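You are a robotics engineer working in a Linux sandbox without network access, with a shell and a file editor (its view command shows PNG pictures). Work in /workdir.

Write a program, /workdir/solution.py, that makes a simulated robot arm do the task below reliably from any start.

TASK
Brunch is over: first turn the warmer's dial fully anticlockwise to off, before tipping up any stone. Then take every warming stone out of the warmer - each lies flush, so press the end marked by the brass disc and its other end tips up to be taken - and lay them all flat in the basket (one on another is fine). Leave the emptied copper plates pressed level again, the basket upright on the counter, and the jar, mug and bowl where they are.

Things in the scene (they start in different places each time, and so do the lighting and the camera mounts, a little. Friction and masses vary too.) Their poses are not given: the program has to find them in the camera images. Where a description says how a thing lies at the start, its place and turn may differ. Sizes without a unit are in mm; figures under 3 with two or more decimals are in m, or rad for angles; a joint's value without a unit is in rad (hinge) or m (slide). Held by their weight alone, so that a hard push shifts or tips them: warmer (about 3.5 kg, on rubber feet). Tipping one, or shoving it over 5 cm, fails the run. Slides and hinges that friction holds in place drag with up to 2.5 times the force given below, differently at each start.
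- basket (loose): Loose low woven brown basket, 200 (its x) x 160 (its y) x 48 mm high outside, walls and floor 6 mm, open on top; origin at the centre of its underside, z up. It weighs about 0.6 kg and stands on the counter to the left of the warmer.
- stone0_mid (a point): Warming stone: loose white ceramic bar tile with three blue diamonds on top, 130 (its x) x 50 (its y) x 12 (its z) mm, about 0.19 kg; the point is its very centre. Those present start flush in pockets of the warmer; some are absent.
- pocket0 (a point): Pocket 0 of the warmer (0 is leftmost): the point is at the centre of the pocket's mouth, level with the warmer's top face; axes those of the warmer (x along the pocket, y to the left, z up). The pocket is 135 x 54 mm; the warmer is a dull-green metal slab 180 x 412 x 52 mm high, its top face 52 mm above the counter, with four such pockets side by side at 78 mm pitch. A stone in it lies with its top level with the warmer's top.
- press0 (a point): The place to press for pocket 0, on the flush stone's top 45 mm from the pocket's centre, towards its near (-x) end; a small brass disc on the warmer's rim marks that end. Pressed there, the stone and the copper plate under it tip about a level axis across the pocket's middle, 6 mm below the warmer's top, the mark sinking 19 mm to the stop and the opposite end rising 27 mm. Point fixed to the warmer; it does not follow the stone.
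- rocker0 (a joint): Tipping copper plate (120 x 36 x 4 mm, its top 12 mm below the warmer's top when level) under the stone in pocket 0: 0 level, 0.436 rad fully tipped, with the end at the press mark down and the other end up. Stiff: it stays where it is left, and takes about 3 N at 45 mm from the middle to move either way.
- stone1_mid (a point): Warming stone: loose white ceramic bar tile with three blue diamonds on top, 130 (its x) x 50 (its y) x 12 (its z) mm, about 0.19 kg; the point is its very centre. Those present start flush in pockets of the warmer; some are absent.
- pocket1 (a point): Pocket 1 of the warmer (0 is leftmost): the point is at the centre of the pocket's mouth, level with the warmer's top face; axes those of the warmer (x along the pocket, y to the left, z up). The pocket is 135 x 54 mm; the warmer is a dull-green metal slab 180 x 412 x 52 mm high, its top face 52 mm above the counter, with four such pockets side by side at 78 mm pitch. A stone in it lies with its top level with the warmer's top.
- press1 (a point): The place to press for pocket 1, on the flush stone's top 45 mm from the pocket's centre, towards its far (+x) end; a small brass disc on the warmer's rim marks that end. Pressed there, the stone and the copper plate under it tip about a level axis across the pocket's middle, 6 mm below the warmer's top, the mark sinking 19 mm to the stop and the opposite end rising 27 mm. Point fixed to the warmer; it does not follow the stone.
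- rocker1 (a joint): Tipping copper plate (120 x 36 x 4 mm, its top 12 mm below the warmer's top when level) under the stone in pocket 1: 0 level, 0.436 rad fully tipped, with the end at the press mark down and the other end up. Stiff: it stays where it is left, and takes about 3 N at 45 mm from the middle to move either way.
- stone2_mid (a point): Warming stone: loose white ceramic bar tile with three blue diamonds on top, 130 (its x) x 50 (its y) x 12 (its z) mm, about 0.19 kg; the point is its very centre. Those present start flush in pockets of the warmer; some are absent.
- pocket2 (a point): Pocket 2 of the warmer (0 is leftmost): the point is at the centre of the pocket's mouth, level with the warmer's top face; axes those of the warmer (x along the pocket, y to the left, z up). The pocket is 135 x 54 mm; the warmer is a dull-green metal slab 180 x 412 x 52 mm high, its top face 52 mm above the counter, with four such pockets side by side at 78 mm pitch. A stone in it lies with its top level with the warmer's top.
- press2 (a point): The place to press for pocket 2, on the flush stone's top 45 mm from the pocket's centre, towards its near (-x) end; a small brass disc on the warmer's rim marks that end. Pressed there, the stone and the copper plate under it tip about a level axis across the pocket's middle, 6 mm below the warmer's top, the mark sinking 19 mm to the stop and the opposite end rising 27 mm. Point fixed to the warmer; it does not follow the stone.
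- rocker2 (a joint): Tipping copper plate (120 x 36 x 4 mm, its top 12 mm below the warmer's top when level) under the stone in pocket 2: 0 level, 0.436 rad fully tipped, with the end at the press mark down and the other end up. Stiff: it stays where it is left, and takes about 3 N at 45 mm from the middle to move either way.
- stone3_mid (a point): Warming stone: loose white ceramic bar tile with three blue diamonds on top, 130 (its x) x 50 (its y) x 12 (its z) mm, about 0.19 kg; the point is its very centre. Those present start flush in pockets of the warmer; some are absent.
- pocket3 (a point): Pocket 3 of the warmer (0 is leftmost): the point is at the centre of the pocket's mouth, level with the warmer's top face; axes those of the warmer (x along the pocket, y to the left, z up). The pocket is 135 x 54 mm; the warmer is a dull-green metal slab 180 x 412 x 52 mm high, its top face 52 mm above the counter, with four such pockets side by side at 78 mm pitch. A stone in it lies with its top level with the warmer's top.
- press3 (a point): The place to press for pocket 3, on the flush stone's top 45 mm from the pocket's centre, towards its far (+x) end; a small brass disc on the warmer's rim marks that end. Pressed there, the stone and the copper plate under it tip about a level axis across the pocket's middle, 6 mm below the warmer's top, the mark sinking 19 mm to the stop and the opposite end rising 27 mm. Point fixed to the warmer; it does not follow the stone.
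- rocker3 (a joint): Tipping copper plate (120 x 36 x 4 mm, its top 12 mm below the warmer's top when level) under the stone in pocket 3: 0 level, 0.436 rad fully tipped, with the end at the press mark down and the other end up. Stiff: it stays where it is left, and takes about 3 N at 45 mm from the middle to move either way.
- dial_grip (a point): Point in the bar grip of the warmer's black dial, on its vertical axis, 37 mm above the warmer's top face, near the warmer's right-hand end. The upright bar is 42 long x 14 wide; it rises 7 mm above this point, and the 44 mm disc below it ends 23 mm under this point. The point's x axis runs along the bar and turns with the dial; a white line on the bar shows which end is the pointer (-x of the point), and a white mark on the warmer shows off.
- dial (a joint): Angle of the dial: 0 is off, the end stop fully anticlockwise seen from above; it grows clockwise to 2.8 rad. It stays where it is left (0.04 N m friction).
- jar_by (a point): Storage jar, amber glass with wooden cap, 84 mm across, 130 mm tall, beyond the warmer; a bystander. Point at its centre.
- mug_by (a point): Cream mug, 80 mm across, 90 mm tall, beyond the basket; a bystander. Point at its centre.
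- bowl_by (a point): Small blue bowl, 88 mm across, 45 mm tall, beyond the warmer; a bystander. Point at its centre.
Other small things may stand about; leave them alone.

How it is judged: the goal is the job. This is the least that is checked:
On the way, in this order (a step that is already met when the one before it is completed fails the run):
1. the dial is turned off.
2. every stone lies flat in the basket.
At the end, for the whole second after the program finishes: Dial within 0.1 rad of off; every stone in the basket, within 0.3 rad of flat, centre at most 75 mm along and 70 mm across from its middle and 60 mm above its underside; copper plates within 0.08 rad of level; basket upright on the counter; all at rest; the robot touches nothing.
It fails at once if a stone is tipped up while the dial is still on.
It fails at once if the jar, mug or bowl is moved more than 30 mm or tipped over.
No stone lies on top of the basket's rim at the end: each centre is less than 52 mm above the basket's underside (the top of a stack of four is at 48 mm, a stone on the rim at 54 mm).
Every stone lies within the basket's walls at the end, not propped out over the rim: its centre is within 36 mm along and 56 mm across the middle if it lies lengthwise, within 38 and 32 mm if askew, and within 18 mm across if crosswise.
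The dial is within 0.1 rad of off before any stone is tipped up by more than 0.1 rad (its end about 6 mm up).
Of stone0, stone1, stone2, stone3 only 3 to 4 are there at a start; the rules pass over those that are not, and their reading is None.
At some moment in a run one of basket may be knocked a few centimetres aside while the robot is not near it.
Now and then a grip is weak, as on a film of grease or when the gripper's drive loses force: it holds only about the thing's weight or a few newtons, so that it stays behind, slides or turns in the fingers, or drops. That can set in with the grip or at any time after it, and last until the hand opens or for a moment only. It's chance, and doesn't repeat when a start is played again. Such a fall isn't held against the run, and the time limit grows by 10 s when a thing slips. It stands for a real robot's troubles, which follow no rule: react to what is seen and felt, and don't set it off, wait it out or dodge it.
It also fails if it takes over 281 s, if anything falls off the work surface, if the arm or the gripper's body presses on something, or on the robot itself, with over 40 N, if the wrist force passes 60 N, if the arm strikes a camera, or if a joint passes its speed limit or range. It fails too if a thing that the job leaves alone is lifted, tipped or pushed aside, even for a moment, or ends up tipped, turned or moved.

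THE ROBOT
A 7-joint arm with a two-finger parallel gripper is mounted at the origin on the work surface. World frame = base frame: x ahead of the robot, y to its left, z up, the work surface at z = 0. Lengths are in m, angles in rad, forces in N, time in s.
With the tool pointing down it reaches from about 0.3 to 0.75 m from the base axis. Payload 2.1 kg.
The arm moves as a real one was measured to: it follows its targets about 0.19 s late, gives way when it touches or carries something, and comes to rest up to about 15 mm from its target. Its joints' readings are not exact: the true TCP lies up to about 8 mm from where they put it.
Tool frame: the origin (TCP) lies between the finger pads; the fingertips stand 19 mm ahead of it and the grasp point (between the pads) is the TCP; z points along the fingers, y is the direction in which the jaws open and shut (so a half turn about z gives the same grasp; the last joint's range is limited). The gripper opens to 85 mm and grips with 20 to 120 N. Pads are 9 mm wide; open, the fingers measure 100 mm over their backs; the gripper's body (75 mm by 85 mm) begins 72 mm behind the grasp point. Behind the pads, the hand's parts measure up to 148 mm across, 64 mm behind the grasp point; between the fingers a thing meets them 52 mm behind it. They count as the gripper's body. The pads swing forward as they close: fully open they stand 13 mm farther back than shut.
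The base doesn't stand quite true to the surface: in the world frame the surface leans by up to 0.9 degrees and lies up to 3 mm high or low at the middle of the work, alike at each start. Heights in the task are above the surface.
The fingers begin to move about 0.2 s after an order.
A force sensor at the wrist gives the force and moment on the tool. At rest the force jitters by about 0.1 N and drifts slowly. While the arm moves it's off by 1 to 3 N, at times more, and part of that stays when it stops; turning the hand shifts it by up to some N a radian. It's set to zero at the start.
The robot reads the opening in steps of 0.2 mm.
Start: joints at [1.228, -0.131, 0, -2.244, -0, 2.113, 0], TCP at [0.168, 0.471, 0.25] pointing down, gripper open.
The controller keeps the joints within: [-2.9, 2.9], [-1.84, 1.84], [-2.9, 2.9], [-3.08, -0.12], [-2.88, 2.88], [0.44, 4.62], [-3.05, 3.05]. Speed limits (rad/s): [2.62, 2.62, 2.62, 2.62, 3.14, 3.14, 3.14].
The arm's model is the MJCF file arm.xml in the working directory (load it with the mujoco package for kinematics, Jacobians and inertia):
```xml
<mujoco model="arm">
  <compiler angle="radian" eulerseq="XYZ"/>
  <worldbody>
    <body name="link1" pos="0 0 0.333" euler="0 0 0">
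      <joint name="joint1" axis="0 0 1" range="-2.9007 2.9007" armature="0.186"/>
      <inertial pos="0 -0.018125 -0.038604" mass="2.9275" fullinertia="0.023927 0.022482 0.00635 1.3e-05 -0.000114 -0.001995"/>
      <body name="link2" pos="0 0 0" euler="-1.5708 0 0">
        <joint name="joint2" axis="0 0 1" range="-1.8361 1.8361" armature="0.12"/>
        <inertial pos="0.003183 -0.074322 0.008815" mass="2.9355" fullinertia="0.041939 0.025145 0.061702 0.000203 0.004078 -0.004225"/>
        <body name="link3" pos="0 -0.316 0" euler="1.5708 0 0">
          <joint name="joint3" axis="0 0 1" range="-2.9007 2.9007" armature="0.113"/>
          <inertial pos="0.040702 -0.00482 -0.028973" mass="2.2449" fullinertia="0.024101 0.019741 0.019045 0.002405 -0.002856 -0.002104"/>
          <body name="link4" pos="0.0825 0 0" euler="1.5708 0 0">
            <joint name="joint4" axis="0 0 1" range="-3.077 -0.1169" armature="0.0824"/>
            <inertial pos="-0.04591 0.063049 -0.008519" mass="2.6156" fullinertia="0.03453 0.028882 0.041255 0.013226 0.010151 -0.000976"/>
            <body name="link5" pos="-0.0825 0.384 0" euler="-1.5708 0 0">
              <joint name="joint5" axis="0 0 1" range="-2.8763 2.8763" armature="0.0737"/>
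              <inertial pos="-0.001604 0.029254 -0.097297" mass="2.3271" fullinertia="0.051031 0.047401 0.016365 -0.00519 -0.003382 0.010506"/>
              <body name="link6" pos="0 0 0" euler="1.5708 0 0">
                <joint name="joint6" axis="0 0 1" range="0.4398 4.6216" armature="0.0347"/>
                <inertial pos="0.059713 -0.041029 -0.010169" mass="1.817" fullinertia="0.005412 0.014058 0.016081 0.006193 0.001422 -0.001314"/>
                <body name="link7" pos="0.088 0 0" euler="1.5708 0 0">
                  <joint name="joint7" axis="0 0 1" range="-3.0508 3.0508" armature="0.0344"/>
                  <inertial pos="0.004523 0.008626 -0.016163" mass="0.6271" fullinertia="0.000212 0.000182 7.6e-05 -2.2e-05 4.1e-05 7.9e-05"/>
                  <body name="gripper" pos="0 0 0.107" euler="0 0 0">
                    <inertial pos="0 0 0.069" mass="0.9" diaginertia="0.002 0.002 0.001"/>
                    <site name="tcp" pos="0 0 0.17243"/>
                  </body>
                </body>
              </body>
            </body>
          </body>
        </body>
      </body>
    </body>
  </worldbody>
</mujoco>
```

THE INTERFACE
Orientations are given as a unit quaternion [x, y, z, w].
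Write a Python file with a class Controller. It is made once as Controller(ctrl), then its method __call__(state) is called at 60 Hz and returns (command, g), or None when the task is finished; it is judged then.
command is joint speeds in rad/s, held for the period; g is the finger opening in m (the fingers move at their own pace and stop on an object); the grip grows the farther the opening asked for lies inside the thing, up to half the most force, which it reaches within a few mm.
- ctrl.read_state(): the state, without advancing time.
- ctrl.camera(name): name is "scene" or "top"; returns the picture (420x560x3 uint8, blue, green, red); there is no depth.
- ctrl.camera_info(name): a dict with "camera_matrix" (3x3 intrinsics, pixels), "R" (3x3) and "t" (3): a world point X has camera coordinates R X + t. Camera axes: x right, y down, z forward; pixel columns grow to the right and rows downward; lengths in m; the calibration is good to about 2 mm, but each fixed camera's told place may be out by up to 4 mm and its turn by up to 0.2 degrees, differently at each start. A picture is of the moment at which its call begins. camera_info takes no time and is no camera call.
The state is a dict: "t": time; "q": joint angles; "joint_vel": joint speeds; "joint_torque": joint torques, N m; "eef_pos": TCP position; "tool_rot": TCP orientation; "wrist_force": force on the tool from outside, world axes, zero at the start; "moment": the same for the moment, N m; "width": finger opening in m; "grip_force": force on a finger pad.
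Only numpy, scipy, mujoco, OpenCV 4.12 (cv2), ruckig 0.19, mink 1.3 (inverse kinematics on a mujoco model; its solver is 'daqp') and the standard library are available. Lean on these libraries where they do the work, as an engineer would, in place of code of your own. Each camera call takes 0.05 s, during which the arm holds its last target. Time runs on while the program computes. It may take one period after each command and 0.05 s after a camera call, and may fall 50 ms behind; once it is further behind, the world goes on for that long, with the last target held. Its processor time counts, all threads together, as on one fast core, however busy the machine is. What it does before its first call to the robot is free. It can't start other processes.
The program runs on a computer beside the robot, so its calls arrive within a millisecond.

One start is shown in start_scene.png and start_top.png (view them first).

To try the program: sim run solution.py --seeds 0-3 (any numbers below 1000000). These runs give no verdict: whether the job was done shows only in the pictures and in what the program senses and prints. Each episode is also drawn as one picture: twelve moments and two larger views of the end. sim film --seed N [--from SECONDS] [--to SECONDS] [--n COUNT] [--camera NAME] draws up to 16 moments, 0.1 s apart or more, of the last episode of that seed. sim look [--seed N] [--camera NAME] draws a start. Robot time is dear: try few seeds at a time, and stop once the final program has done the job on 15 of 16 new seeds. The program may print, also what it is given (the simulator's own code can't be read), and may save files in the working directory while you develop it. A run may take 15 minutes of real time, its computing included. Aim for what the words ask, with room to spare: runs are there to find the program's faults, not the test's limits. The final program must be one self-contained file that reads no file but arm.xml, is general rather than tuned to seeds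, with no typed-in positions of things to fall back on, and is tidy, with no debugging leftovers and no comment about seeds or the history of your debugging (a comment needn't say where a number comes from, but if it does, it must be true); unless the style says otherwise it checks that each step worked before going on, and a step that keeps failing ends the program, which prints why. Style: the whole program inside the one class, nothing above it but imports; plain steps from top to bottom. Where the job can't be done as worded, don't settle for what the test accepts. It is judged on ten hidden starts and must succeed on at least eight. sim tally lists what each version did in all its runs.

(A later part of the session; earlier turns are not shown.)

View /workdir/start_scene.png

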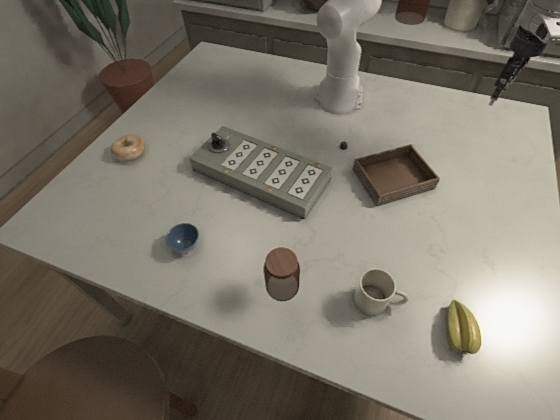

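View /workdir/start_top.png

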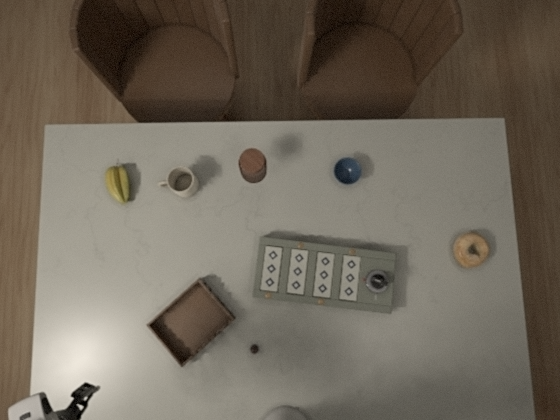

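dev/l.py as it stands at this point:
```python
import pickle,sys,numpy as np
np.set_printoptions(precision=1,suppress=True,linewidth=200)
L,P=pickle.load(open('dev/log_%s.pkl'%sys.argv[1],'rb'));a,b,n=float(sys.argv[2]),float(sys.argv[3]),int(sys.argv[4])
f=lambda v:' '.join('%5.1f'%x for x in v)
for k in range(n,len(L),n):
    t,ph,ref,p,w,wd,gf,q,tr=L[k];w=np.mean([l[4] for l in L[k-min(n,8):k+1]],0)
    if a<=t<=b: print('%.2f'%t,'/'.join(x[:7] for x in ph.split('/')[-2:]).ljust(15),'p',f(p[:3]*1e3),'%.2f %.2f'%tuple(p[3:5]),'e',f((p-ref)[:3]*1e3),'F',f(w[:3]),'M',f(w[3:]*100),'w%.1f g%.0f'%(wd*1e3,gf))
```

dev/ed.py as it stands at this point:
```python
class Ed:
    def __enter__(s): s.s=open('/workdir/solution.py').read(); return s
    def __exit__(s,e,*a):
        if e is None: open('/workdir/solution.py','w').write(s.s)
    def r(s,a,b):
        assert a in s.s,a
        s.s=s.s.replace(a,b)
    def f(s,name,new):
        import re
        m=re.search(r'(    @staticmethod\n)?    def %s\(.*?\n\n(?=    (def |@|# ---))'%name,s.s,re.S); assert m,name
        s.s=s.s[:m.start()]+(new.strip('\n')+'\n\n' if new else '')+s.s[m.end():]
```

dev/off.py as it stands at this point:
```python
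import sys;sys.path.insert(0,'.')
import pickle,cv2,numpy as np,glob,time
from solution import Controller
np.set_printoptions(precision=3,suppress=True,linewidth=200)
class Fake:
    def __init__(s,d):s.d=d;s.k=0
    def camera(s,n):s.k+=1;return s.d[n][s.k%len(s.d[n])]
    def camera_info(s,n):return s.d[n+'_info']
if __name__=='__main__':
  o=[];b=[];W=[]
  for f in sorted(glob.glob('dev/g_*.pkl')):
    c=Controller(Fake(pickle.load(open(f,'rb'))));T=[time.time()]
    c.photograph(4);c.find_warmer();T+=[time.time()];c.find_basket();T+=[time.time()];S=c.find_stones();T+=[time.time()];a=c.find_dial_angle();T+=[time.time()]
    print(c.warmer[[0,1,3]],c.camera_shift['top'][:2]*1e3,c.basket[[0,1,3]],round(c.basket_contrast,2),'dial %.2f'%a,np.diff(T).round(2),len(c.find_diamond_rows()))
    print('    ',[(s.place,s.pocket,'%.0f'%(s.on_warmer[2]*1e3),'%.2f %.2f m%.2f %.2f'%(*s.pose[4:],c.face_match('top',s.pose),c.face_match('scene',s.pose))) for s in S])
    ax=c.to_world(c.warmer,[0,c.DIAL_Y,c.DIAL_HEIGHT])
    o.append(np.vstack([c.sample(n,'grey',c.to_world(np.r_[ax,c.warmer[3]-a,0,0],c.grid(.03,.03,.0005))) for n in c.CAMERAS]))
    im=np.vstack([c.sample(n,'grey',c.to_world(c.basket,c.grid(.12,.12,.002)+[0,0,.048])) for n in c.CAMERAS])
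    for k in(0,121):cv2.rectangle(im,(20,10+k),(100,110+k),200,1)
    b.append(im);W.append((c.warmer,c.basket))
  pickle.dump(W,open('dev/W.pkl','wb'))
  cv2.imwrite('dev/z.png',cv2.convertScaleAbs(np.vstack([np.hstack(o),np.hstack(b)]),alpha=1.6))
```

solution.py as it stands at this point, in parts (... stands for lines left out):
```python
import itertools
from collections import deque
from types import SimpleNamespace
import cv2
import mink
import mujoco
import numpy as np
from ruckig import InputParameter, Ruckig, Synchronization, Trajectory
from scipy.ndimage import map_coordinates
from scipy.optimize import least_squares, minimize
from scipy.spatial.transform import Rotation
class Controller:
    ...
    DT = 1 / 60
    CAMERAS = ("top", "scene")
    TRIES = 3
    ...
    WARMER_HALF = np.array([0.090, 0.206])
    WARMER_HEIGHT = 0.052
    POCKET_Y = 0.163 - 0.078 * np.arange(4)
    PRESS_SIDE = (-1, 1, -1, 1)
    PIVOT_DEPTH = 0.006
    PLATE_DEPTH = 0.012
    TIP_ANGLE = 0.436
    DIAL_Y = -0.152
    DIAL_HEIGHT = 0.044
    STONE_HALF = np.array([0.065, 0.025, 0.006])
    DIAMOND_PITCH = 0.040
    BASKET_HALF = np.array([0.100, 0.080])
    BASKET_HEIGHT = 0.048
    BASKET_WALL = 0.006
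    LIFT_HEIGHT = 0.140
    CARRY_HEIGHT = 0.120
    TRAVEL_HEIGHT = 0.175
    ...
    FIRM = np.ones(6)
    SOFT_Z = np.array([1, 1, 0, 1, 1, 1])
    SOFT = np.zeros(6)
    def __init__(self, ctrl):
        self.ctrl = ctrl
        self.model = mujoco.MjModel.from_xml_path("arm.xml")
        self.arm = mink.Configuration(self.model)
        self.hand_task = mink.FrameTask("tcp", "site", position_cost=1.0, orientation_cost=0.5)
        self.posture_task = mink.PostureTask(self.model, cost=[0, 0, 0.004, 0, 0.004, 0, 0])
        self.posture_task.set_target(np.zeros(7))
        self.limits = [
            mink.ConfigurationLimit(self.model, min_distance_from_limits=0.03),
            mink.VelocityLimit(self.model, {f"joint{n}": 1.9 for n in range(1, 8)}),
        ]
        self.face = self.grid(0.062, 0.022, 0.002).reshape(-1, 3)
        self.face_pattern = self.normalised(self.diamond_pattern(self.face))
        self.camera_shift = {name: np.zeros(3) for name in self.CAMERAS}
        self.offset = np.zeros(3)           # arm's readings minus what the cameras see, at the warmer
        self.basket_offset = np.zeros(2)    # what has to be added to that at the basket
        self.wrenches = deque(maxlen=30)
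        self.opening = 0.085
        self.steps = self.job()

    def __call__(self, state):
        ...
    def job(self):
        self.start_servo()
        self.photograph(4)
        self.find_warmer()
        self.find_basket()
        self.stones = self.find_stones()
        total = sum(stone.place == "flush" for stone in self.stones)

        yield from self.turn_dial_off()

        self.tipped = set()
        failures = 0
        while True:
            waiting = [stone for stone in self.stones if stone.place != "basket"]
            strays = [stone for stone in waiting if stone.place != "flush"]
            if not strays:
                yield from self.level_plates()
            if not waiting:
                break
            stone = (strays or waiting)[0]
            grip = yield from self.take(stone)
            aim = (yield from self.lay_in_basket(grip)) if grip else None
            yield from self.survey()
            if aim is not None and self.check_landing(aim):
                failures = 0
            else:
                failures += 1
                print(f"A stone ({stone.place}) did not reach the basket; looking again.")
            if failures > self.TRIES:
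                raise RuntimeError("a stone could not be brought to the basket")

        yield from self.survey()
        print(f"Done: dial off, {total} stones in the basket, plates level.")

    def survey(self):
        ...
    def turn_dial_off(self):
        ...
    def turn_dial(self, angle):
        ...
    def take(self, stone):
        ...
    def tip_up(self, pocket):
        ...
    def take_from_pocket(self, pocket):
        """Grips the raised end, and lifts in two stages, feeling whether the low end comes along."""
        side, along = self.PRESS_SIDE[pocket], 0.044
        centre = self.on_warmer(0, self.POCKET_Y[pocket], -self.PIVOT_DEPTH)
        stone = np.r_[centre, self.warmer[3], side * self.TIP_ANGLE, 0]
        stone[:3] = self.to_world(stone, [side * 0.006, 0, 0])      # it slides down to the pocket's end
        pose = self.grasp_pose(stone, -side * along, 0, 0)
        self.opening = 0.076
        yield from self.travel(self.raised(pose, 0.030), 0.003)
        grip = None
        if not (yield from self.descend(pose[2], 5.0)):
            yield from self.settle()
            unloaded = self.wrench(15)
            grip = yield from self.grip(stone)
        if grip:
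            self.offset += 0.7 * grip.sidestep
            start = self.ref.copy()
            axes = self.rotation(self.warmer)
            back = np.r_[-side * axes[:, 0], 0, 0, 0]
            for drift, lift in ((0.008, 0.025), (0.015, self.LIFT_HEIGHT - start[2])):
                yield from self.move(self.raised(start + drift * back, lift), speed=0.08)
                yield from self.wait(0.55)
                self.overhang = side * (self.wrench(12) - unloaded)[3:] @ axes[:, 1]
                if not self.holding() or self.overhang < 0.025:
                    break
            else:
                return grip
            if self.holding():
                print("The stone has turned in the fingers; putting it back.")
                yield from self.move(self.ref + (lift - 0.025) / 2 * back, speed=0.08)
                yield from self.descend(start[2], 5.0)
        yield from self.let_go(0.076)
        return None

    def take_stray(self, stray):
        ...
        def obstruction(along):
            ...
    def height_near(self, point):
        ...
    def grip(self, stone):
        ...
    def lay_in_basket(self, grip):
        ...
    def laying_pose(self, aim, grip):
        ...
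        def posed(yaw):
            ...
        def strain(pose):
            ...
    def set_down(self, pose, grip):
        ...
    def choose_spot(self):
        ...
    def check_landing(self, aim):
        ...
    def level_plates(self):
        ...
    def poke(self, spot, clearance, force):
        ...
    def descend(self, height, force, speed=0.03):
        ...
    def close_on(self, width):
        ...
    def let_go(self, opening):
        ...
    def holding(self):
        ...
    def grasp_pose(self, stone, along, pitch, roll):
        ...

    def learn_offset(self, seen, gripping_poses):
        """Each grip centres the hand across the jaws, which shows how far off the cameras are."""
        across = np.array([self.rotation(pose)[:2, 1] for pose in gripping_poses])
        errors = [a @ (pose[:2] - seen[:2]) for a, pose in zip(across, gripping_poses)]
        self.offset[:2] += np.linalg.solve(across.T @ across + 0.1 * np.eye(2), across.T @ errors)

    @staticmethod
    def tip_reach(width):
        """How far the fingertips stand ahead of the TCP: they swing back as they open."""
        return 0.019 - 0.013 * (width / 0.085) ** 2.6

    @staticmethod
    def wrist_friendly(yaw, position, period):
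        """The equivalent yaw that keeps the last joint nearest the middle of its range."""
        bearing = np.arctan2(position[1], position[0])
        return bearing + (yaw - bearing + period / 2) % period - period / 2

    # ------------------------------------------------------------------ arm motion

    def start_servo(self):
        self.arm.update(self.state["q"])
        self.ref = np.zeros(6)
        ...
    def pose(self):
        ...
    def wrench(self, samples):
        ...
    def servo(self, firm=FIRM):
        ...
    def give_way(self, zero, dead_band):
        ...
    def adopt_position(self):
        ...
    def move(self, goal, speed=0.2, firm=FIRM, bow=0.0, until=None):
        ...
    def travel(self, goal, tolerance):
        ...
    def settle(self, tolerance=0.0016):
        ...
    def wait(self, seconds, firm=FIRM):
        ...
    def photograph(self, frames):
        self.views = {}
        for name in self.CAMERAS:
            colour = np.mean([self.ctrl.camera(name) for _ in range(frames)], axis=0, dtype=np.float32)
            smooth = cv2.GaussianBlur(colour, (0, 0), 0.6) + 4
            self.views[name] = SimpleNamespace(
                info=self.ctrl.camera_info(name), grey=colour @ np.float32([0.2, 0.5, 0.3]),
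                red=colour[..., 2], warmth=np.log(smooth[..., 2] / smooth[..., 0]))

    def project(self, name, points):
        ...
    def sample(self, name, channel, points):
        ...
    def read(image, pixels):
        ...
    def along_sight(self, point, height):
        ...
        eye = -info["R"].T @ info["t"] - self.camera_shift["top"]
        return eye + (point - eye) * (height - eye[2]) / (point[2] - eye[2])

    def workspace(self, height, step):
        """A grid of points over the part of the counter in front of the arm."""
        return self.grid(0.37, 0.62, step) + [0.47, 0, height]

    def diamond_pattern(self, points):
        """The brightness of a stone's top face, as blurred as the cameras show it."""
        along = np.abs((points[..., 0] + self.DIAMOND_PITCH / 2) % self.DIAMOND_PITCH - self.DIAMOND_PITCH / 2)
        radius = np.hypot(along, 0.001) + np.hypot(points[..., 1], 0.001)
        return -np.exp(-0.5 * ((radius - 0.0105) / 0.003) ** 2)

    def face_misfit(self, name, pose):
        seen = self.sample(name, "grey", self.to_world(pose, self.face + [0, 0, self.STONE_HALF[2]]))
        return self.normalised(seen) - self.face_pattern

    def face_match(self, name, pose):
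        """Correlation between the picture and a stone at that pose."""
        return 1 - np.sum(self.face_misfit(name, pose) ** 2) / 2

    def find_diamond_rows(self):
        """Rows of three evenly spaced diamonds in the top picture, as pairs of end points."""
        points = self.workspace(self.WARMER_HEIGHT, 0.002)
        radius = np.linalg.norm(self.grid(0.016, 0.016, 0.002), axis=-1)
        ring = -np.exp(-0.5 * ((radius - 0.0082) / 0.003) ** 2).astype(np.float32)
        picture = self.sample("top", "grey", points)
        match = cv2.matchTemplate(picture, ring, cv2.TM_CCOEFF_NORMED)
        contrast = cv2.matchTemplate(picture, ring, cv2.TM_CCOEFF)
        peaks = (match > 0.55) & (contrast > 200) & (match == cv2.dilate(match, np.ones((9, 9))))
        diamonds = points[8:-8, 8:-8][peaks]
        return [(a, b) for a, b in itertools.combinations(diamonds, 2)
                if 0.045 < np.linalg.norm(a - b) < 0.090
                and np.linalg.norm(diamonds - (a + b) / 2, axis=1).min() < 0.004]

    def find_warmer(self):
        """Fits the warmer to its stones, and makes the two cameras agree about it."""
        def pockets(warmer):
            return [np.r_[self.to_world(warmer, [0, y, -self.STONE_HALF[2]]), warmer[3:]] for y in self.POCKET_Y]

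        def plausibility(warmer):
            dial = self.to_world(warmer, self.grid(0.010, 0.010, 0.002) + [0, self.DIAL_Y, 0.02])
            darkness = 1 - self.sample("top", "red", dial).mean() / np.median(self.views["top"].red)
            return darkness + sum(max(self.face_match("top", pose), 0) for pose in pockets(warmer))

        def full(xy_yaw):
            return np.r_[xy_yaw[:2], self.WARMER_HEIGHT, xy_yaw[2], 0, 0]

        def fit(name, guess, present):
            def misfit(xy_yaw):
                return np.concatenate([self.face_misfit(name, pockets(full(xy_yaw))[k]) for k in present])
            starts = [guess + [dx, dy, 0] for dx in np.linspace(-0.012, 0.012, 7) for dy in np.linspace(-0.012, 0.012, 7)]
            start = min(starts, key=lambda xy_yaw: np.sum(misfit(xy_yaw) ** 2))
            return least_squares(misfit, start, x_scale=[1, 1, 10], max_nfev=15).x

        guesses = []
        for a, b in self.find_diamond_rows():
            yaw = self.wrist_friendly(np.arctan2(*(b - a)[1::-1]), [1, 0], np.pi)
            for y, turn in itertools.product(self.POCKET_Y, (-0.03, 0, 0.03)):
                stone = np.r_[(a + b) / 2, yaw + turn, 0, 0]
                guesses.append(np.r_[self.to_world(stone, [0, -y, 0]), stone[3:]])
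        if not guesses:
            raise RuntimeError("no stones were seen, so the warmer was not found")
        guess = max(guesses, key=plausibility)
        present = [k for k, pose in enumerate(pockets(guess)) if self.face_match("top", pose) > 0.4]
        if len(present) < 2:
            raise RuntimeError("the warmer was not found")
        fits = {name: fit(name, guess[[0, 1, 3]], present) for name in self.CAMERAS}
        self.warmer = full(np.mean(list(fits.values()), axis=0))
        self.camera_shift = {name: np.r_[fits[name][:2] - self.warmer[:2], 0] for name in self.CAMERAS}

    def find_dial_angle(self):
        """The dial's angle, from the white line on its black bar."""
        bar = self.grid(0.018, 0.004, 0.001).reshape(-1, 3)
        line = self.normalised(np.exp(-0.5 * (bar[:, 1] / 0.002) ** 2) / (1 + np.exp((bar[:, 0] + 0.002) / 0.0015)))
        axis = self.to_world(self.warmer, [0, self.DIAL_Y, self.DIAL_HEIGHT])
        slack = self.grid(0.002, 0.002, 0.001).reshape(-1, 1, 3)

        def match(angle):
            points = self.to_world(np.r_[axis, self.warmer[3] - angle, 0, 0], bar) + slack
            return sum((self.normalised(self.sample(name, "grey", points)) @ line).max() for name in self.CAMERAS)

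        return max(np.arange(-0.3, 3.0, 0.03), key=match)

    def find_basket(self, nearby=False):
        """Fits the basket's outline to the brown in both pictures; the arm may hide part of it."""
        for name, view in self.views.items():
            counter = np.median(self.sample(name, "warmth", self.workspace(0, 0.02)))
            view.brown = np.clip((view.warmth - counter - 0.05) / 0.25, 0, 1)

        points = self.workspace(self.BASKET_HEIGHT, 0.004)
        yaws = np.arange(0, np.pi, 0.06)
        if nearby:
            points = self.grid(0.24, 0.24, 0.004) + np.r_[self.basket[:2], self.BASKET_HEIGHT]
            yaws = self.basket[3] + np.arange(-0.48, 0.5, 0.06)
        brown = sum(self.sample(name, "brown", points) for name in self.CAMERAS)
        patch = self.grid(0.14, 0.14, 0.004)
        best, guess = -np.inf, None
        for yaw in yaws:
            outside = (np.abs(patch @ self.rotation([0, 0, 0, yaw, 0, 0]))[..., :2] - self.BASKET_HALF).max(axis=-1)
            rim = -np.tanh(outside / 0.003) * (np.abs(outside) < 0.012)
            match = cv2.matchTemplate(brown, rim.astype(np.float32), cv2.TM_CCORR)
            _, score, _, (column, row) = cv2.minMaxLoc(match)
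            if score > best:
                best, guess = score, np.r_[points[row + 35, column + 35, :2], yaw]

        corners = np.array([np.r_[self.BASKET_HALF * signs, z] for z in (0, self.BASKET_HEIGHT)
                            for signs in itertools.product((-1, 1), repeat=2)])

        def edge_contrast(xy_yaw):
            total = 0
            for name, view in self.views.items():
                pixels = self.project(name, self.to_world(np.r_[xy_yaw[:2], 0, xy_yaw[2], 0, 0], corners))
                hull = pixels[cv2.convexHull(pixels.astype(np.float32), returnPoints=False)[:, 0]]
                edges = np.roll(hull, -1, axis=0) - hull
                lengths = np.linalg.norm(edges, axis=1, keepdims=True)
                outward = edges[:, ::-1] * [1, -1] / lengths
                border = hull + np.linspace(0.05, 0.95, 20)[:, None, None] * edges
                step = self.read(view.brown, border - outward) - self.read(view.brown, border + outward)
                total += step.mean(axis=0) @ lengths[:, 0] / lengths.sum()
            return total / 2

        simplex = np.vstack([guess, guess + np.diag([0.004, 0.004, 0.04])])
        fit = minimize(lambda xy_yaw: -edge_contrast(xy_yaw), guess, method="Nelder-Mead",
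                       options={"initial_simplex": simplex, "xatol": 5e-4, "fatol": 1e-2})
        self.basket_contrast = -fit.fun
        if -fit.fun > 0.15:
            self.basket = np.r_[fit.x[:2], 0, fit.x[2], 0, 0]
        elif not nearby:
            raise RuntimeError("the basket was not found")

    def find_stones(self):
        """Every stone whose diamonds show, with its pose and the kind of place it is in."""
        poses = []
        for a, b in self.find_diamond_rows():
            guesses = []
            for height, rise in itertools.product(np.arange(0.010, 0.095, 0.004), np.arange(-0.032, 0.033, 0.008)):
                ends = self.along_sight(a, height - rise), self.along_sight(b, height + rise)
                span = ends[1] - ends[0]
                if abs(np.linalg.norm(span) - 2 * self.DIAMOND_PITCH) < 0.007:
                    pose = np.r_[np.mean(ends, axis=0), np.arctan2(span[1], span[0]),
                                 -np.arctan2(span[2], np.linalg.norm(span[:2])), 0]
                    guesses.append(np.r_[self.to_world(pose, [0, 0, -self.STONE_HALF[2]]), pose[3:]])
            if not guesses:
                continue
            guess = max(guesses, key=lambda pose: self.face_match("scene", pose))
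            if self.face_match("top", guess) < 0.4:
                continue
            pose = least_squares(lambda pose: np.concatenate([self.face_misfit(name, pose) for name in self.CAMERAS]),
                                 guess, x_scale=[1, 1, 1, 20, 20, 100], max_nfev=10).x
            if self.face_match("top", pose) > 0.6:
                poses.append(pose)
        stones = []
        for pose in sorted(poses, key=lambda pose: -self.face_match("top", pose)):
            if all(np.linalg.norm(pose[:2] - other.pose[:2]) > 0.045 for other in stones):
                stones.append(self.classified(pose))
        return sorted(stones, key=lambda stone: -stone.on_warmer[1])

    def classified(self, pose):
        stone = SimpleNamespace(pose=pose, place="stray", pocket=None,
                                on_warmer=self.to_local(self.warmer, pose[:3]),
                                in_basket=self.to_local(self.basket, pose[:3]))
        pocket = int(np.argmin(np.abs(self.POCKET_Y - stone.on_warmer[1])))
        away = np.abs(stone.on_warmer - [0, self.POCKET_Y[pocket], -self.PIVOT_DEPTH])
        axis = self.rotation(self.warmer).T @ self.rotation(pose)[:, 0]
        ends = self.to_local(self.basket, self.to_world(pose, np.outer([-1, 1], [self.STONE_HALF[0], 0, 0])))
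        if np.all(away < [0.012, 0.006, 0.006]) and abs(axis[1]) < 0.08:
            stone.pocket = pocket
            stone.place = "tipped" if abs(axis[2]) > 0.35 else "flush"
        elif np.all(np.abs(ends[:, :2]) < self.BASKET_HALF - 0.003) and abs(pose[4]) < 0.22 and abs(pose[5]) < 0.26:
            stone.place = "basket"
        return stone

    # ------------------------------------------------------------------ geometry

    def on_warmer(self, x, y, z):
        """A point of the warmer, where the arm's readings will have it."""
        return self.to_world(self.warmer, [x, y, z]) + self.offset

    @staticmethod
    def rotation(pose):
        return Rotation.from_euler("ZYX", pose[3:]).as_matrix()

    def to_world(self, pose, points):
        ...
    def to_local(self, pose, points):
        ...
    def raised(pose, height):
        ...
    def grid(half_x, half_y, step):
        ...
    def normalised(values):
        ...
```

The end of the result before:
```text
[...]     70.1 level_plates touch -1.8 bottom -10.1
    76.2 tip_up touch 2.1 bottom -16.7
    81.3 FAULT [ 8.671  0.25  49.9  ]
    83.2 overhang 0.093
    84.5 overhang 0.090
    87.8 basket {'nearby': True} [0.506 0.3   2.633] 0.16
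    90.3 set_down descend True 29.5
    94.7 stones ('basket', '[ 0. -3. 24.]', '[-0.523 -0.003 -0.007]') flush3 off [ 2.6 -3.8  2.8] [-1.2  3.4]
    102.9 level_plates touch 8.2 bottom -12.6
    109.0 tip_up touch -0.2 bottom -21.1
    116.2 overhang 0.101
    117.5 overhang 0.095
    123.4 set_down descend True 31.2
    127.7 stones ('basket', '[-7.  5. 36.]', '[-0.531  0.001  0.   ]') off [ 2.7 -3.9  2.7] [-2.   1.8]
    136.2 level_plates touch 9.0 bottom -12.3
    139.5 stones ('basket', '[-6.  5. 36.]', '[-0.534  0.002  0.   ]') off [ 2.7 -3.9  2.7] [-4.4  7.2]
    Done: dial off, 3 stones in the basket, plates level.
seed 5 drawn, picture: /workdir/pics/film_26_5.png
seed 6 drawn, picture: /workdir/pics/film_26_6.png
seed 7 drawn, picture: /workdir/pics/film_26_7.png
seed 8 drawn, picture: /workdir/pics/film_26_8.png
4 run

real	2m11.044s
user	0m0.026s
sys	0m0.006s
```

```bash
cd /workdir; cat > dev/p.py <<'E'
import pickle,sys,numpy as np,cv2
o=[]
for a in sys.argv[1:]:
    i,t,x,y=a.split(',');L,P=pickle.load(open('dev/log_%s.pkl'%i,'rb'));d=min(P,key=lambda p:abs(p[0]-float(t)))[2];r=[]
    for n in('top','scene'):
        c=d[n+'_info'];u=c['camera_matrix']@(c['R']@[float(x),float(y),.04]+c['t'])
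        r.append(cv2.resize(cv2.getRectSubPix(d[n][0],(100,100),tuple(u[:2]/u[2])),None,fx=4,fy=4,interpolation=cv2.INTER_CUBIC))
    o.append(np.vstack(r))
cv2.imwrite('dev/z.png',cv2.convertScaleAbs(np.hstack(o),alpha=1.4))
E
python dev/p.py 557_149,69.5,.6,-.07 635_111,37,.64,.04 479_068,107.3,.36,.4 479_068,120.2,.36,.4 472_174,42.2,.49,-.09; python dev/l.py 557_149 60.5 66 12;python dev/l.py 479_068 111.5 117 18
```

View /workdir/dev/z.png

```text
60.59 take_fr/settle  p 575.9 -61.7  73.4 -0.56 -0.00 e   1.9  -0.4  -1.7 F   0.8  -0.9   0.2 M  -0.5 -10.5  -2.8 w76.0 g0
60.79 take_fr/settle  p 576.0 -61.6  73.4 -0.56 -0.00 e   2.0  -0.4  -1.7 F   0.8  -0.9   0.1 M  -1.0 -10.5  -2.5 w76.0 g0
60.99 take_fr/settle  p 576.0 -61.6  73.4 -0.56 -0.00 e   2.0  -0.4  -1.7 F   0.8  -0.9   0.2 M  -1.0 -10.8  -3.1 w76.0 g0
61.19 take_fr/settle  p 576.0 -61.6  73.4 -0.56 -0.00 e   2.0  -0.4  -1.7 F   0.6  -0.9   0.1 M  -0.6 -10.6  -2.9 w76.0 g0
61.39 take_fr/settle  p 576.2 -61.6  74.0 -0.56 -0.00 e   2.2  -0.4  -1.1 F   0.9  -0.9   0.1 M  -1.0 -10.7  -2.9 w76.0 g0
61.59 take_fr/settle  p 575.5 -61.5  74.9 -0.56 -0.00 e   1.5  -0.3  -0.3 F   0.9  -0.8   0.1 M  -1.0 -11.5  -4.0 w76.0 g0
61.79 grip/close_o    p 574.2 -61.4  75.3 -0.56 -0.00 e   0.2  -0.2   0.2 F   0.7  -0.8   0.1 M  -1.2 -11.1  -3.6 w76.0 g0
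61.99 grip/close_o    p 573.6 -61.3  75.3 -0.56 -0.00 e  -0.3  -0.1   0.2 F   1.0  -0.9   0.0 M  -1.4 -11.8  -3.6 w75.1 g0
62.19 grip/close_o    p 573.6 -61.3  75.3 -0.56 -0.00 e  -0.4  -0.0   0.1 F   0.9  -0.9  -0.1 M  -1.8 -12.0  -3.8 w69.3 g0
62.39 grip/close_o    p 573.6 -61.2  75.3 -0.56 -0.00 e  -0.4  -0.0   0.1 F   1.0  -0.8  -0.1 M  -1.2 -11.5  -3.8 w63.3 g0
62.59 grip/close_o    p 573.7 -60.9  75.5 -0.56 -0.00 e  -0.2   0.3   0.4 F   1.0  -0.7   0.1 M   4.3 -13.7  -3.6 w57.3 g0
62.79 grip/close_o    p 574.3 -59.7  76.5 -0.55 -0.00 e   0.3   1.6   1.4 F   1.2  -0.3   0.4 M  15.7 -17.2  -3.6 w51.3 g0
62.99 grip/close_o    p 574.4 -59.5  77.4 -0.55 -0.00 e   0.4   1.7   2.3 F   0.9  -0.2   0.8 M  23.1  -6.4  -3.7 w47.1 g62
63.19 grip/close_o    p 574.2 -59.4  77.2 -0.55 -0.00 e   0.2   1.7   2.0 F   1.6  -0.8   0.1 M   2.0 -25.1   2.0 w48.4 g31
63.39 grip/close_o    p 574.2 -59.5  77.2 -0.55 -0.00 e   0.1   1.7   2.1 F   1.9  -1.0  -0.4 M  -5.7 -34.8  -0.9 w48.4 g29
63.59 take_fr/move    p 574.2 -59.5  77.2 -0.55 -0.00 e   0.2  -0.1  -0.8 F   1.8  -1.0  -0.4 M  -5.3 -35.2  -0.8 w48.4 g29
63.79 take_fr/move    p 574.3 -59.5  77.4 -0.55 -0.00 e   3.8  -2.4 -13.7 F   1.7  -1.0  -0.7 M  -6.0 -32.7  -0.9 w48.4 g29
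63.99 take_fr/move    p 574.8 -59.5  84.7 -0.55 -0.01 e   7.3  -4.2 -17.3 F   1.6  -0.7  -2.5 M  -7.2 -30.0  -1.9 w48.4 g28
64.19 take_fr/wait    p 571.0 -57.7 102.3 -0.55 -0.01 e   3.6  -2.5   0.1 F   1.3  -1.7  -1.7 M  -8.8 -28.2  -1.6 w48.4 g25
64.39 take_fr/wait    p 566.4 -55.5 108.3 -0.55 -0.01 e  -1.0  -0.3   6.0 F   1.8  -0.7  -1.4 M   0.4 -34.7   0.7 w45.9 g68
64.59 take_fr/wait    p 564.3 -54.2 106.5 -0.55 -0.00 e  -3.1   1.0   4.2 F   2.6  -0.3  -1.0 M  11.3 -69.4   7.3 w45.9 g68
64.79 descend/move    p 564.1 -53.9 106.0 -0.55 -0.00 e  -3.3   1.3   6.9 F   2.8   0.0  -0.6 M  25.4 -78.8  12.4 w45.9 g68
64.99 descend/move    p 562.8 -52.6 102.3 -0.56 0.01 e  -4.6   2.6   9.2 F   2.3   0.9   0.5 M  46.6 -72.7  14.2 w45.9 g68
65.19 descend/move    p 563.8 -52.4  95.5 -0.56 0.00 e  -3.6   2.8   8.4 F   2.1   0.2   1.4 M  22.0 -74.1   9.7 w45.9 g67
65.39 let_go/wait     p 567.1 -53.9  88.5 -0.56 -0.00 e  -0.3   1.4  -0.4 F   2.2  -0.9   2.8 M -20.6 -74.0   4.6 w45.9 g67
65.59 let_go/wait     p 569.6 -55.4  87.5 -0.56 -0.00 e   2.2  -0.1  -1.4 F   2.5  -1.0   1.8 M -17.7 -70.9   4.8 w49.6 g7
65.79 let_go/wait     p 568.1 -55.5  84.0 -0.57 0.00 e   0.7  -0.3  -4.9 F   0.8  -1.2   0.3 M  -1.0 -11.1  -3.7 w75.8 g0
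65.99 let_go/move     p 567.5 -55.4  82.6 -0.57 0.00 e  -0.0  -0.0  -0.1 F   1.1  -0.8   0.2 M  -0.4 -11.9  -3.8 w76.0 g0
111.53 descend/move    p 378.3 370.0  80.6 2.08 0.15 e  -2.9  -3.2   9.7 F  -1.2   0.4  -0.1 M  13.5  11.0  -0.3 w72.0 g0
111.83 descend/move    p 378.0 370.9  71.4 2.08 0.15 e  -3.2  -2.3   9.5 F  -1.0   0.1  -0.2 M  12.7  10.9  -0.9 w72.0 g0
112.13 descend/move    p 378.4 371.9  56.1 2.08 0.15 e  -2.9  -1.2   3.3 F  -1.2   0.0  -0.5 M  13.9  11.0  -0.5 w72.0 g0
112.43 take_st/move    p 379.9 371.5  49.2 2.08 0.15 e  -1.3  -1.6  -0.1 F  -1.0  -0.0  -0.4 M  12.5  12.0  -0.5 w72.0 g0
112.73 take_st/settle  p 382.1 374.4  50.3 2.08 0.15 e   0.9   1.3  -4.8 F  -1.1  -0.1  -0.1 M  11.5  13.2  -0.8 w72.0 g0
113.03 take_st/settle  p 384.4 376.3  52.2 2.08 0.14 e   3.2   3.2  -2.9 F  -1.2   0.3  -0.4 M  12.3  12.8  -0.6 w72.0 g0
113.33 take_st/settle  p 383.3 374.4  52.6 2.07 0.15 e   2.1   1.3  -2.5 F  -0.9  -0.0  -0.4 M  12.9  13.4  -0.5 w72.0 g0
113.63 take_st/settle  p 383.2 373.8  55.6 2.07 0.15 e   2.0   0.6   0.6 F  -1.2  -0.1  -0.2 M  13.8  13.0  -0.6 w72.0 g0
114.03 take_st/settle  p 383.1 373.6  55.9 2.07 0.15 e   1.9   0.4   0.8 F  -1.1   0.1  -0.3 M  13.6  13.2  -0.4 w72.0 g0
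114.33 take_st/settle  p 382.8 373.2  55.6 2.07 0.15 e   1.5   0.1   0.5 F  -1.2   0.1  -0.3 M  13.4  12.5  -0.3 w72.0 g0
114.63 grip/close_o    p 381.5 372.8  54.8 2.08 0.15 e   0.3  -0.4  -0.3 F  -1.2   0.1  -0.4 M  13.3  12.6  -0.4 w72.0 g0
114.93 grip/close_o    p 381.3 372.9  54.7 2.08 0.15 e   0.1  -0.3  -0.3 F  -1.0   0.1  -0.3 M  13.6  12.0  -0.7 w65.3 g0
115.23 grip/close_o    p 381.4 372.9  54.9 2.08 0.15 e   0.1  -0.2  -0.2 F  -0.9   0.3  -0.1 M  16.7   8.3   0.5 w56.3 g0
115.53 grip/close_o    p 381.5 373.2  55.5 2.08 0.15 e   0.2   0.0   0.4 F  -1.2   0.0   0.5 M   8.0  14.3  -1.7 w47.9 g43
115.83 grip/close_o    p 380.9 372.6  55.2 2.08 0.15 e  -0.4  -0.5   0.1 F  -1.0   0.2  -0.6 M  18.7   9.7  -0.0 w49.4 g13
116.13 take_st/move    p 380.9 372.7  55.2 2.08 0.15 e   0.0   0.0  -0.0 F  -0.9   0.2  -0.1 M  16.1   8.7  -0.2 w49.4 g12
116.43 take_st/move    p 381.0 372.8  56.0 2.08 0.15 e   0.1   0.1 -18.4 F  -0.9  -0.0  -1.4 M  16.7  13.2  -0.1 w49.4 g12
116.73 take_st/move    p 380.7 372.6  83.3 2.07 0.15 e  -0.1  -0.1 -21.1 F  -0.9   0.2  -1.7 M  15.9  10.1  -0.6 w32.6 g0
```

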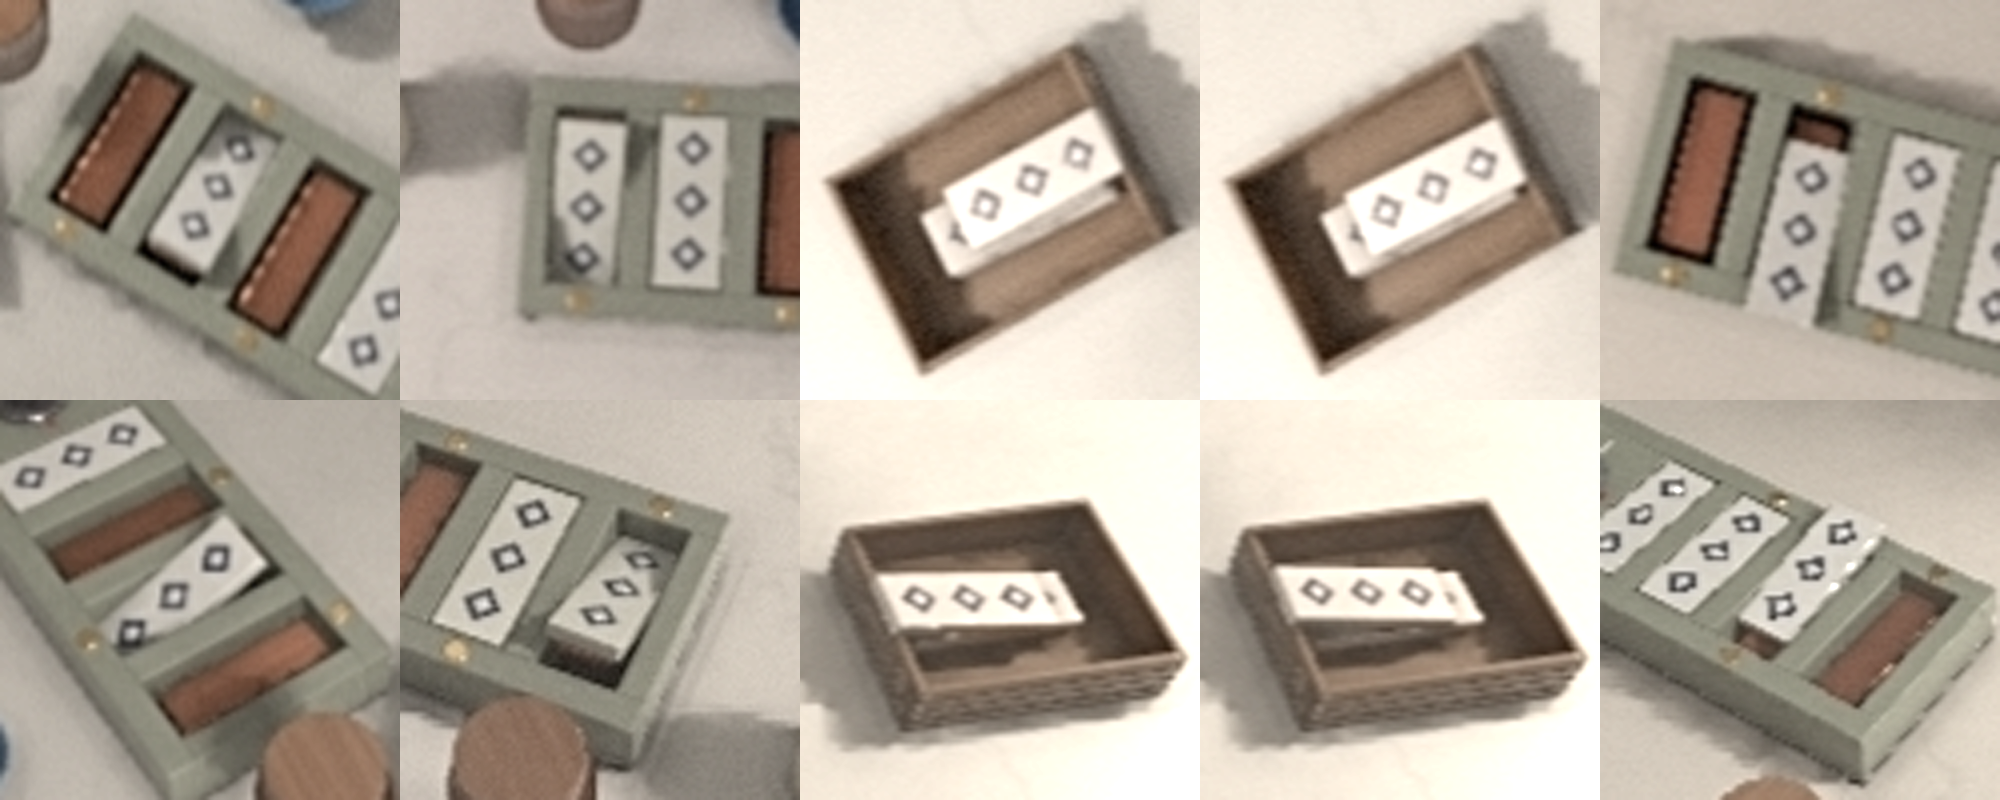

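```bash
cd /workdir/dev; mkdir -p old; cp log_* old/; python - <<'E'
from ed import Ed
with Ed() as e:
    e.r('''        self.face = self.grid(0.062, 0.022, 0.002).reshape(-1, 3)
        self.face_pattern = self.normalised(self.diamond_pattern(self.face))
''','''        patch = self.grid(0.018, 0.016, 0.002).reshape(-1, 3)
        self.face = np.array([patch + [n * self.DIAMOND_PITCH, 0, self.STONE_HALF[2]] for n in (-1, 0, 1)])
        self.diamond = self.normalised(self.ring(np.hypot(patch[:, :2], 0.001).sum(axis=1), 0.0105))
''')
    e.r('''                info=self.ctrl.camera_info(name), grey=colour @ np.float32([0.2, 0.5, 0.3]),
''','''                info=self.ctrl.camera_info(name), grey=np.log(colour @ np.float32([0.2, 0.5, 0.3]) + 10),
''')
    e.f('diamond_pattern','''
    @staticmethod
    def ring(distance, radius):
        """The brightness across a diamond's dark outline, as blurred as the cameras show it."""
        return -np.exp(-0.5 * ((distance - radius) / 0.003) ** 2)
''')
    e.f('face_misfit','''
    def face_misfit(self, name, pose):
        """How the picture differs from each of the three diamonds of a stone at that pose."""
        return self.normalised(self.sample(name, "grey", self.to_world(pose, self.face))) - self.diamond
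''')
    e.f('face_match','''
    def face_match(self, name, pose):
        """The same as three correlations."""
        return 1 - np.sum(self.face_misfit(name, pose) ** 2, axis=1) / 2

    def outline_contrast(self, name, channel, corners):
        """How much higher a channel is just inside a box's outline than just outside."""
        image = getattr(self.views[name], channel)
        pixels = self.project(name, corners)
        hull = pixels[cv2.convexHull(pixels.astype(np.float32), returnPoints=False)[:, 0]]
        edges = np.roll(hull, -1, axis=0) - hull
        lengths = np.linalg.norm(edges, axis=1, keepdims=True)
        outward = edges[:, ::-1] * [1, -1] / lengths
        border = hull + np.linspace(0.05, 0.95, 20)[:, None, None] * edges
        step = self.read(image, border - outward) - self.read(image, border + outward)
        return step.mean(axis=0) @ lengths[:, 0] / lengths.sum()
''')
    e.f('find_diamond_rows','''
    def find_diamond_rows(self):
        """Where the top picture may show a stone's row of diamonds, as pairs of end points."""
        points = self.workspace(self.WARMER_HEIGHT, 0.002)
        ring = self.ring(np.linalg.norm(self.grid(0.014, 0.014, 0.002), axis=-1), 0.008).astype(np.float32)
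        picture = self.sample("top", "grey", points)
        match = cv2.matchTemplate(picture, ring, cv2.TM_CCOEFF_NORMED)
        contrast = cv2.matchTemplate(picture, ring, cv2.TM_CCOEFF)
        peaks = (match > 0.55) & (contrast > 3) & (match == cv2.dilate(match, np.ones((9, 9))))
        diamonds = points[7:-7, 7:-7][peaks]
        rows = []
        for end, middle in itertools.permutations(diamonds, 2):
            if 0.022 < np.linalg.norm(middle - end) < 0.046:
                rows.append((end, 2 * middle - end))
        return rows
''')
    e.r('max(self.face_match("top", pose), 0)','max(self.face_match("top", pose).mean(), 0)')
    e.r('if self.face_match("top", pose) > 0.4]','if self.face_match("top", pose).mean() > 0.4]')
    e.r('[k]) for k in present])','[k]) for k in present]).ravel()')
    e.r('''            for y, turn in itertools.product(self.POCKET_Y, (-0.03, 0, 0.03)):
                stone = np.r_[(a + b) / 2, yaw + turn, 0, 0]
''','''            for y, turn in itertools.product(self.POCKET_Y, (-0.03, 0, 0.03)):
                stone = np.r_[(a + b) / 2, yaw + turn, 0, 0]
''')
    e.f('find_dial_angle','''
    def find_dial_angle(self):
        """The dial's angle, from the outline of its black bar and the white line on it."""
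        bar = self.grid(0.018, 0.004, 0.001).reshape(-1, 3)
        line = self.normalised(np.exp(-0.5 * (bar[:, 1] / 0.002) ** 2) / (1 + np.exp((bar[:, 0] + 0.002) / 0.0015)))
        corners = self.box([0.021, 0.007], -0.030, 0)
        axis = self.to_world(self.warmer, [0, self.DIAL_Y, self.DIAL_HEIGHT])
        slack = self.grid(0.002, 0.002, 0.001).reshape(-1, 1, 3)

        def match(angle):
            pose = np.r_[axis, self.warmer[3] - angle, 0, 0]
            points = self.to_world(pose, bar) + slack
            white = sum((self.normalised(self.sample(name, "grey", points)) @ line).max() for name in self.CAMERAS)
            black = -self.outline_contrast("scene", "grey", self.to_world(pose, corners))
            return white + self.LAM * black

        return max(np.arange(-0.3, 3.0, 0.03), key=match)
''')
    e.r('    TRIES = 3\n','    TRIES = 3\n    LAM = 2\n')
    i=e.s.index('        corners = np.array([np.r_[self.BASKET_HALF');j=e.s.index('        simplex =')
    e.s=e.s[:i]+'''        corners = self.box(self.BASKET_HALF, 0, self.BASKET_HEIGHT)

        def edge_contrast(xy_yaw):
            placed = self.to_world(np.r_[xy_yaw[:2], 0, xy_yaw[2], 0, 0], corners)
            return np.mean([self.outline_contrast(name, "brown", placed) for name in self.CAMERAS])

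'''+e.s[j:]
    e.r('''    @staticmethod
    def normalised''','''    @staticmethod
    def box(half, bottom, top):
        return np.array(list(itertools.product((-half[0], half[0]), (-half[1], half[1]), (bottom, top))))

    @staticmethod
    def normalised''')
    e.f('find_stones','''
    def find_stones(self):
        """Every stone whose diamonds show, with its pose and the kind of place it is in."""
        def misfit(pose):
            return np.concatenate([self.face_misfit(name, pose) for name in self.CAMERAS]).ravel()

        guesses = [self.pose_of_row(*row) for row in self.find_diamond_rows()]
        guesses += [self.tipped_pose(pocket) for pocket in self.tipped]
        stones = []
        for guess in sorted((g for g in guesses if g is not None), key=lambda g: np.sum(misfit(g) ** 2)):
            if any(np.linalg.norm(guess[:2] - stone.pose[:2]) < 0.045 for stone in stones):
                continue
            pose = least_squares(misfit, guess, x_scale=[1, 1, 1, 20, 20, 100], max_nfev=12).x
            match = np.array([self.face_match(name, pose) for name in self.CAMERAS])
            if match.max(axis=0).min() > 0.55 and match.mean() > 0.5:
                stones.append(self.classified(pose))
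        return sorted(stones, key=lambda stone: -stone.on_warmer[1])

    def pose_of_row(self, a, b):
        """Slides a row's ends along the top camera's lines of sight until the scene camera agrees."""
        poses = []
        for height, rise in itertools.product(np.arange(0.010, 0.095, 0.004), np.arange(-0.032, 0.033, 0.008)):
            ends = self.along_sight(a, height - rise), self.along_sight(b, height + rise)
            span = ends[1] - ends[0]
            if abs(np.linalg.norm(span) - 2 * self.DIAMOND_PITCH) < 0.008:
                pose = np.r_[np.mean(ends, axis=0), np.arctan2(span[1], span[0]),
                             -np.arctan2(span[2], np.linalg.norm(span[:2])), 0]
                poses.append(np.r_[self.to_world(pose, [0, 0, -self.STONE_HALF[2]]), pose[3:]])
        if not poses or self.face_match("top", poses[len(poses) // 2]).min() < 0.1:
            return None
        return max(poses, key=lambda pose: self.face_match("scene", pose).sum())

    def tipped_pose(self, pocket):
        """Where a tipped stone lies, having slid down to the pocket's end."""
        side = self.PRESS_SIDE[pocket]
        pivot = self.to_world(self.warmer, [0, self.POCKET_Y[pocket], -self.PIVOT_DEPTH])
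        pose = np.r_[pivot, self.warmer[3], side * self.TIP_ANGLE, 0]
        return np.r_[self.to_world(pose, [side * 0.006, 0, 0]), pose[3:]]
''')
    e.r('''        centre = self.on_warmer(0, self.POCKET_Y[pocket], -self.PIVOT_DEPTH)
        stone = np.r_[centre, self.warmer[3], side * self.TIP_ANGLE, 0]
        stone[:3] = self.to_world(stone, [side * 0.006, 0, 0])      # it slides down to the pocket's end
''','''        stone = self.tipped_pose(pocket)
        stone[:3] += self.offset
''')
    e.r('''        self.tipped = set()
''','')
    e.r('''        self.wrenches = deque''','''        self.tipped = set()                 # pockets whose plates are to be levelled
        self.pile = []                      # the basket's uppermost stones as last seen, in its frame
        self.wrenches = deque''')
    e.f('classified','''
    def classified(self, pose):
        """Says whether a stone is "flush" or "tipped" in a pocket, well in the "basket", or "stray"."""
        stone = SimpleNamespace(pose=pose, place="stray", pocket=None,
                                on_warmer=self.to_local(self.warmer, pose[:3]),
                                in_basket=self.to_local(self.basket, pose[:3]))
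        pocket = int(np.argmin(np.abs(self.POCKET_Y - stone.on_warmer[1])))
        away = np.abs(stone.on_warmer - [0, self.POCKET_Y[pocket], -self.PIVOT_DEPTH])
        axis = self.rotation(self.warmer).T @ self.rotation(pose)[:, 0]
        underside = self.box(self.STONE_HALF, -self.STONE_HALF[2], -self.STONE_HALF[2])
        corners = self.to_local(self.basket, self.to_world(pose, underside))
        below_rim = corners[:, 2].max() < self.BASKET_HEIGHT - 0.008
        room = self.BASKET_HALF if below_rim else self.BASKET_HALF - self.BASKET_WALL
        if np.all(away < [0.012, 0.006, 0.007]) and abs(axis[1]) < 0.08:
            stone.pocket = pocket
            stone.place = "tipped" if abs(axis[2]) > 0.36 else "flush"
        elif np.all(np.abs(corners[:, :2]) < room) and np.hypot(*pose[4:]) < 0.22:
            stone.place = "basket"
        return stone
''')
E
cat > off2.py <<'E'
import sys;sys.path.insert(0,'.');sys.path.insert(0,'dev')
from off import *
for f in sys.argv[1:]:
    L,P=pickle.load(open(f,'rb'));print(f)
    c=Controller(Fake(P[0][2]));c.photograph(1);c.find_warmer();c.tipped={0,1,2,3}
    for t,ph,d in P:
        if 'lay' in ph: continue
        c.ctrl=Fake(d);c.photograph(1);c.find_basket();T=time.time();S=c.find_stones();T=time.time()-T
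        A=[]
        for c.LAM in(0,2,5,100):A.append(c.find_dial_angle())
        print('  %.0f %.2fs'%(t,T),np.round(A,2),*[s.place+str(s.pocket) if s.place=='flush' else (s.place,str((s.in_basket*1e3).round()),str(s.pose[3:].round(2)),'%.2f'%min(c.face_match('top',s.pose))) for s in S])
E
cd ..; export OMP_NUM_THREADS=1; python dev/off2.py dev/old/log*; python dev/off.py | cut -c1-150 | awk 'NR%2==1'
```

```text
dev/old/log_472_174.pkl
  0 0.25s [1.92 1.98 2.01 2.04] flush1 flush2 flush3
  18 0.30s [-0.21 -0.21 -0.21 -0.18] flush1 flush2 flush3
  42 0.39s [-0.21 -0.21 -0.21 -0.21] ('stray', '[-157.  354.   51.]', '[ 2.9  -0.2   0.01]', '0.94') flush2 flush3
  62 0.32s [-0.21 -0.21 -0.21 -0.18] ('basket', '[-4.  4. 12.]', '[ 2.62 -0.    0.  ]', '0.91') flush2 flush3
  95 0.25s [-0.21 -0.21 -0.21 -0.18] ('basket', '[ 0. -2. 24.]', '[ 2.62 -0.    0.  ]', '0.88') flush3
  128 0.17s [-0.18 -0.18 -0.21 -0.21] ('basket', '[-7.  5. 36.]', '[ 2.61 -0.    0.  ]', '0.91')
  140 0.19s [-0.24 -0.21 -0.21 -0.18] ('basket', '[-7.  5. 36.]', '[ 2.61 -0.    0.  ]', '0.92')
dev/old/log_479_068.pkl
  0 0.48s [2.13 2.13 2.1  2.07] flush0 flush1 flush2
  18 0.54s [-0.03 -0.03 -0.06  1.83] flush0 flush1 flush2
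  45 0.32s [-0.03 -0.06 -0.15 -0.18] ('basket', '[-8.  9. 13.]', '[ 2.06 -0.    0.  ]', '0.95') flush1 flush2
  77 0.27s [-0.03 -0.03 -0.15  1.38] ('basket', '[-6.  3. 25.]', '[ 2.09 -0.    0.01]', '0.96') flush2
  107 0.17s [-0.03 -0.06 -0.06  1.8 ] ('stray', '[-33.  -4.  47.]', '[-1.05 -0.17 -0.  ]', '0.91')
  120 0.18s [-0.03 -0.06 -0.15 -0.18] ('stray', '[-32.   2.  47.]', '[-1.1  -0.17  0.01]', '0.92')
  131 0.17s [-0.03 -0.03 -0.06  1.8 ] ('stray', '[-32.   1.  47.]', '[-1.1  -0.17  0.01]', '0.92')
dev/old/log_557_149.pkl
  0 0.28s [1.98 1.89 1.86 1.41] flush0 flush1 flush3
  18 0.34s [-0.   -0.06 -0.18 -0.3 ] flush0 flush1 flush3
  44 0.28s [-0.03 -0.06 -0.18 -0.27] ('basket', '[-6.  3. 14.]', '[-1.48 -0.    0.  ]', '0.94') flush1 flush3
  69 0.25s [-0.03 -0.15 -0.18 -0.24] ('basket', '[-6.  3. 14.]', '[-1.48 -0.    0.  ]', '0.94') ('tipped', '[-290.   55.   43.]', '[-0.54  0.42  0.  ]', '0.47') flush3
dev/old/log_635_111.pkl
  0 0.40s [1.74 1.74 1.71 1.59] flush0 flush1 flush3
  18 0.42s [-0.   -0.09 -0.09 -0.12] flush0 flush1 flush3
  37 0.35s [-0.   -0.09 -0.09 -0.12] ('tipped', '[-340. -266.   43.]', '[ 3.08  0.42 -0.  ]', '0.55') flush1 flush3
[ 0.479 -0.111 -0.453] [5.502 1.626] [0.513 0.387 1.59 ] 0.45 dial 1.92 [0.51 0.06 0.31 0.11] 16
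Traceback (most recent call last):
  File "/workdir/dev/off.py", line 15, in <module>
    print('    ',[(s.place,s.pocket,'%.0f'%(s.on_warmer[2]*1e3),'%.2f %.2f m%.2f %.2f'%(*s.pose[4:],c.face_match('top',s.pose),c.face_match('scene',s.pose))) for s in S])
                                                                ~~~~~~~~~~~~~~~~~~~~~~^~~~~~~~~~~~~~~~~~~~~~~~~~~~~~~~~~~~~~~~~~~~~~~~~~~~~~~~~~~~~~~~~~~~~~
TypeError: only length-1 arrays can be converted to Python scalars
```

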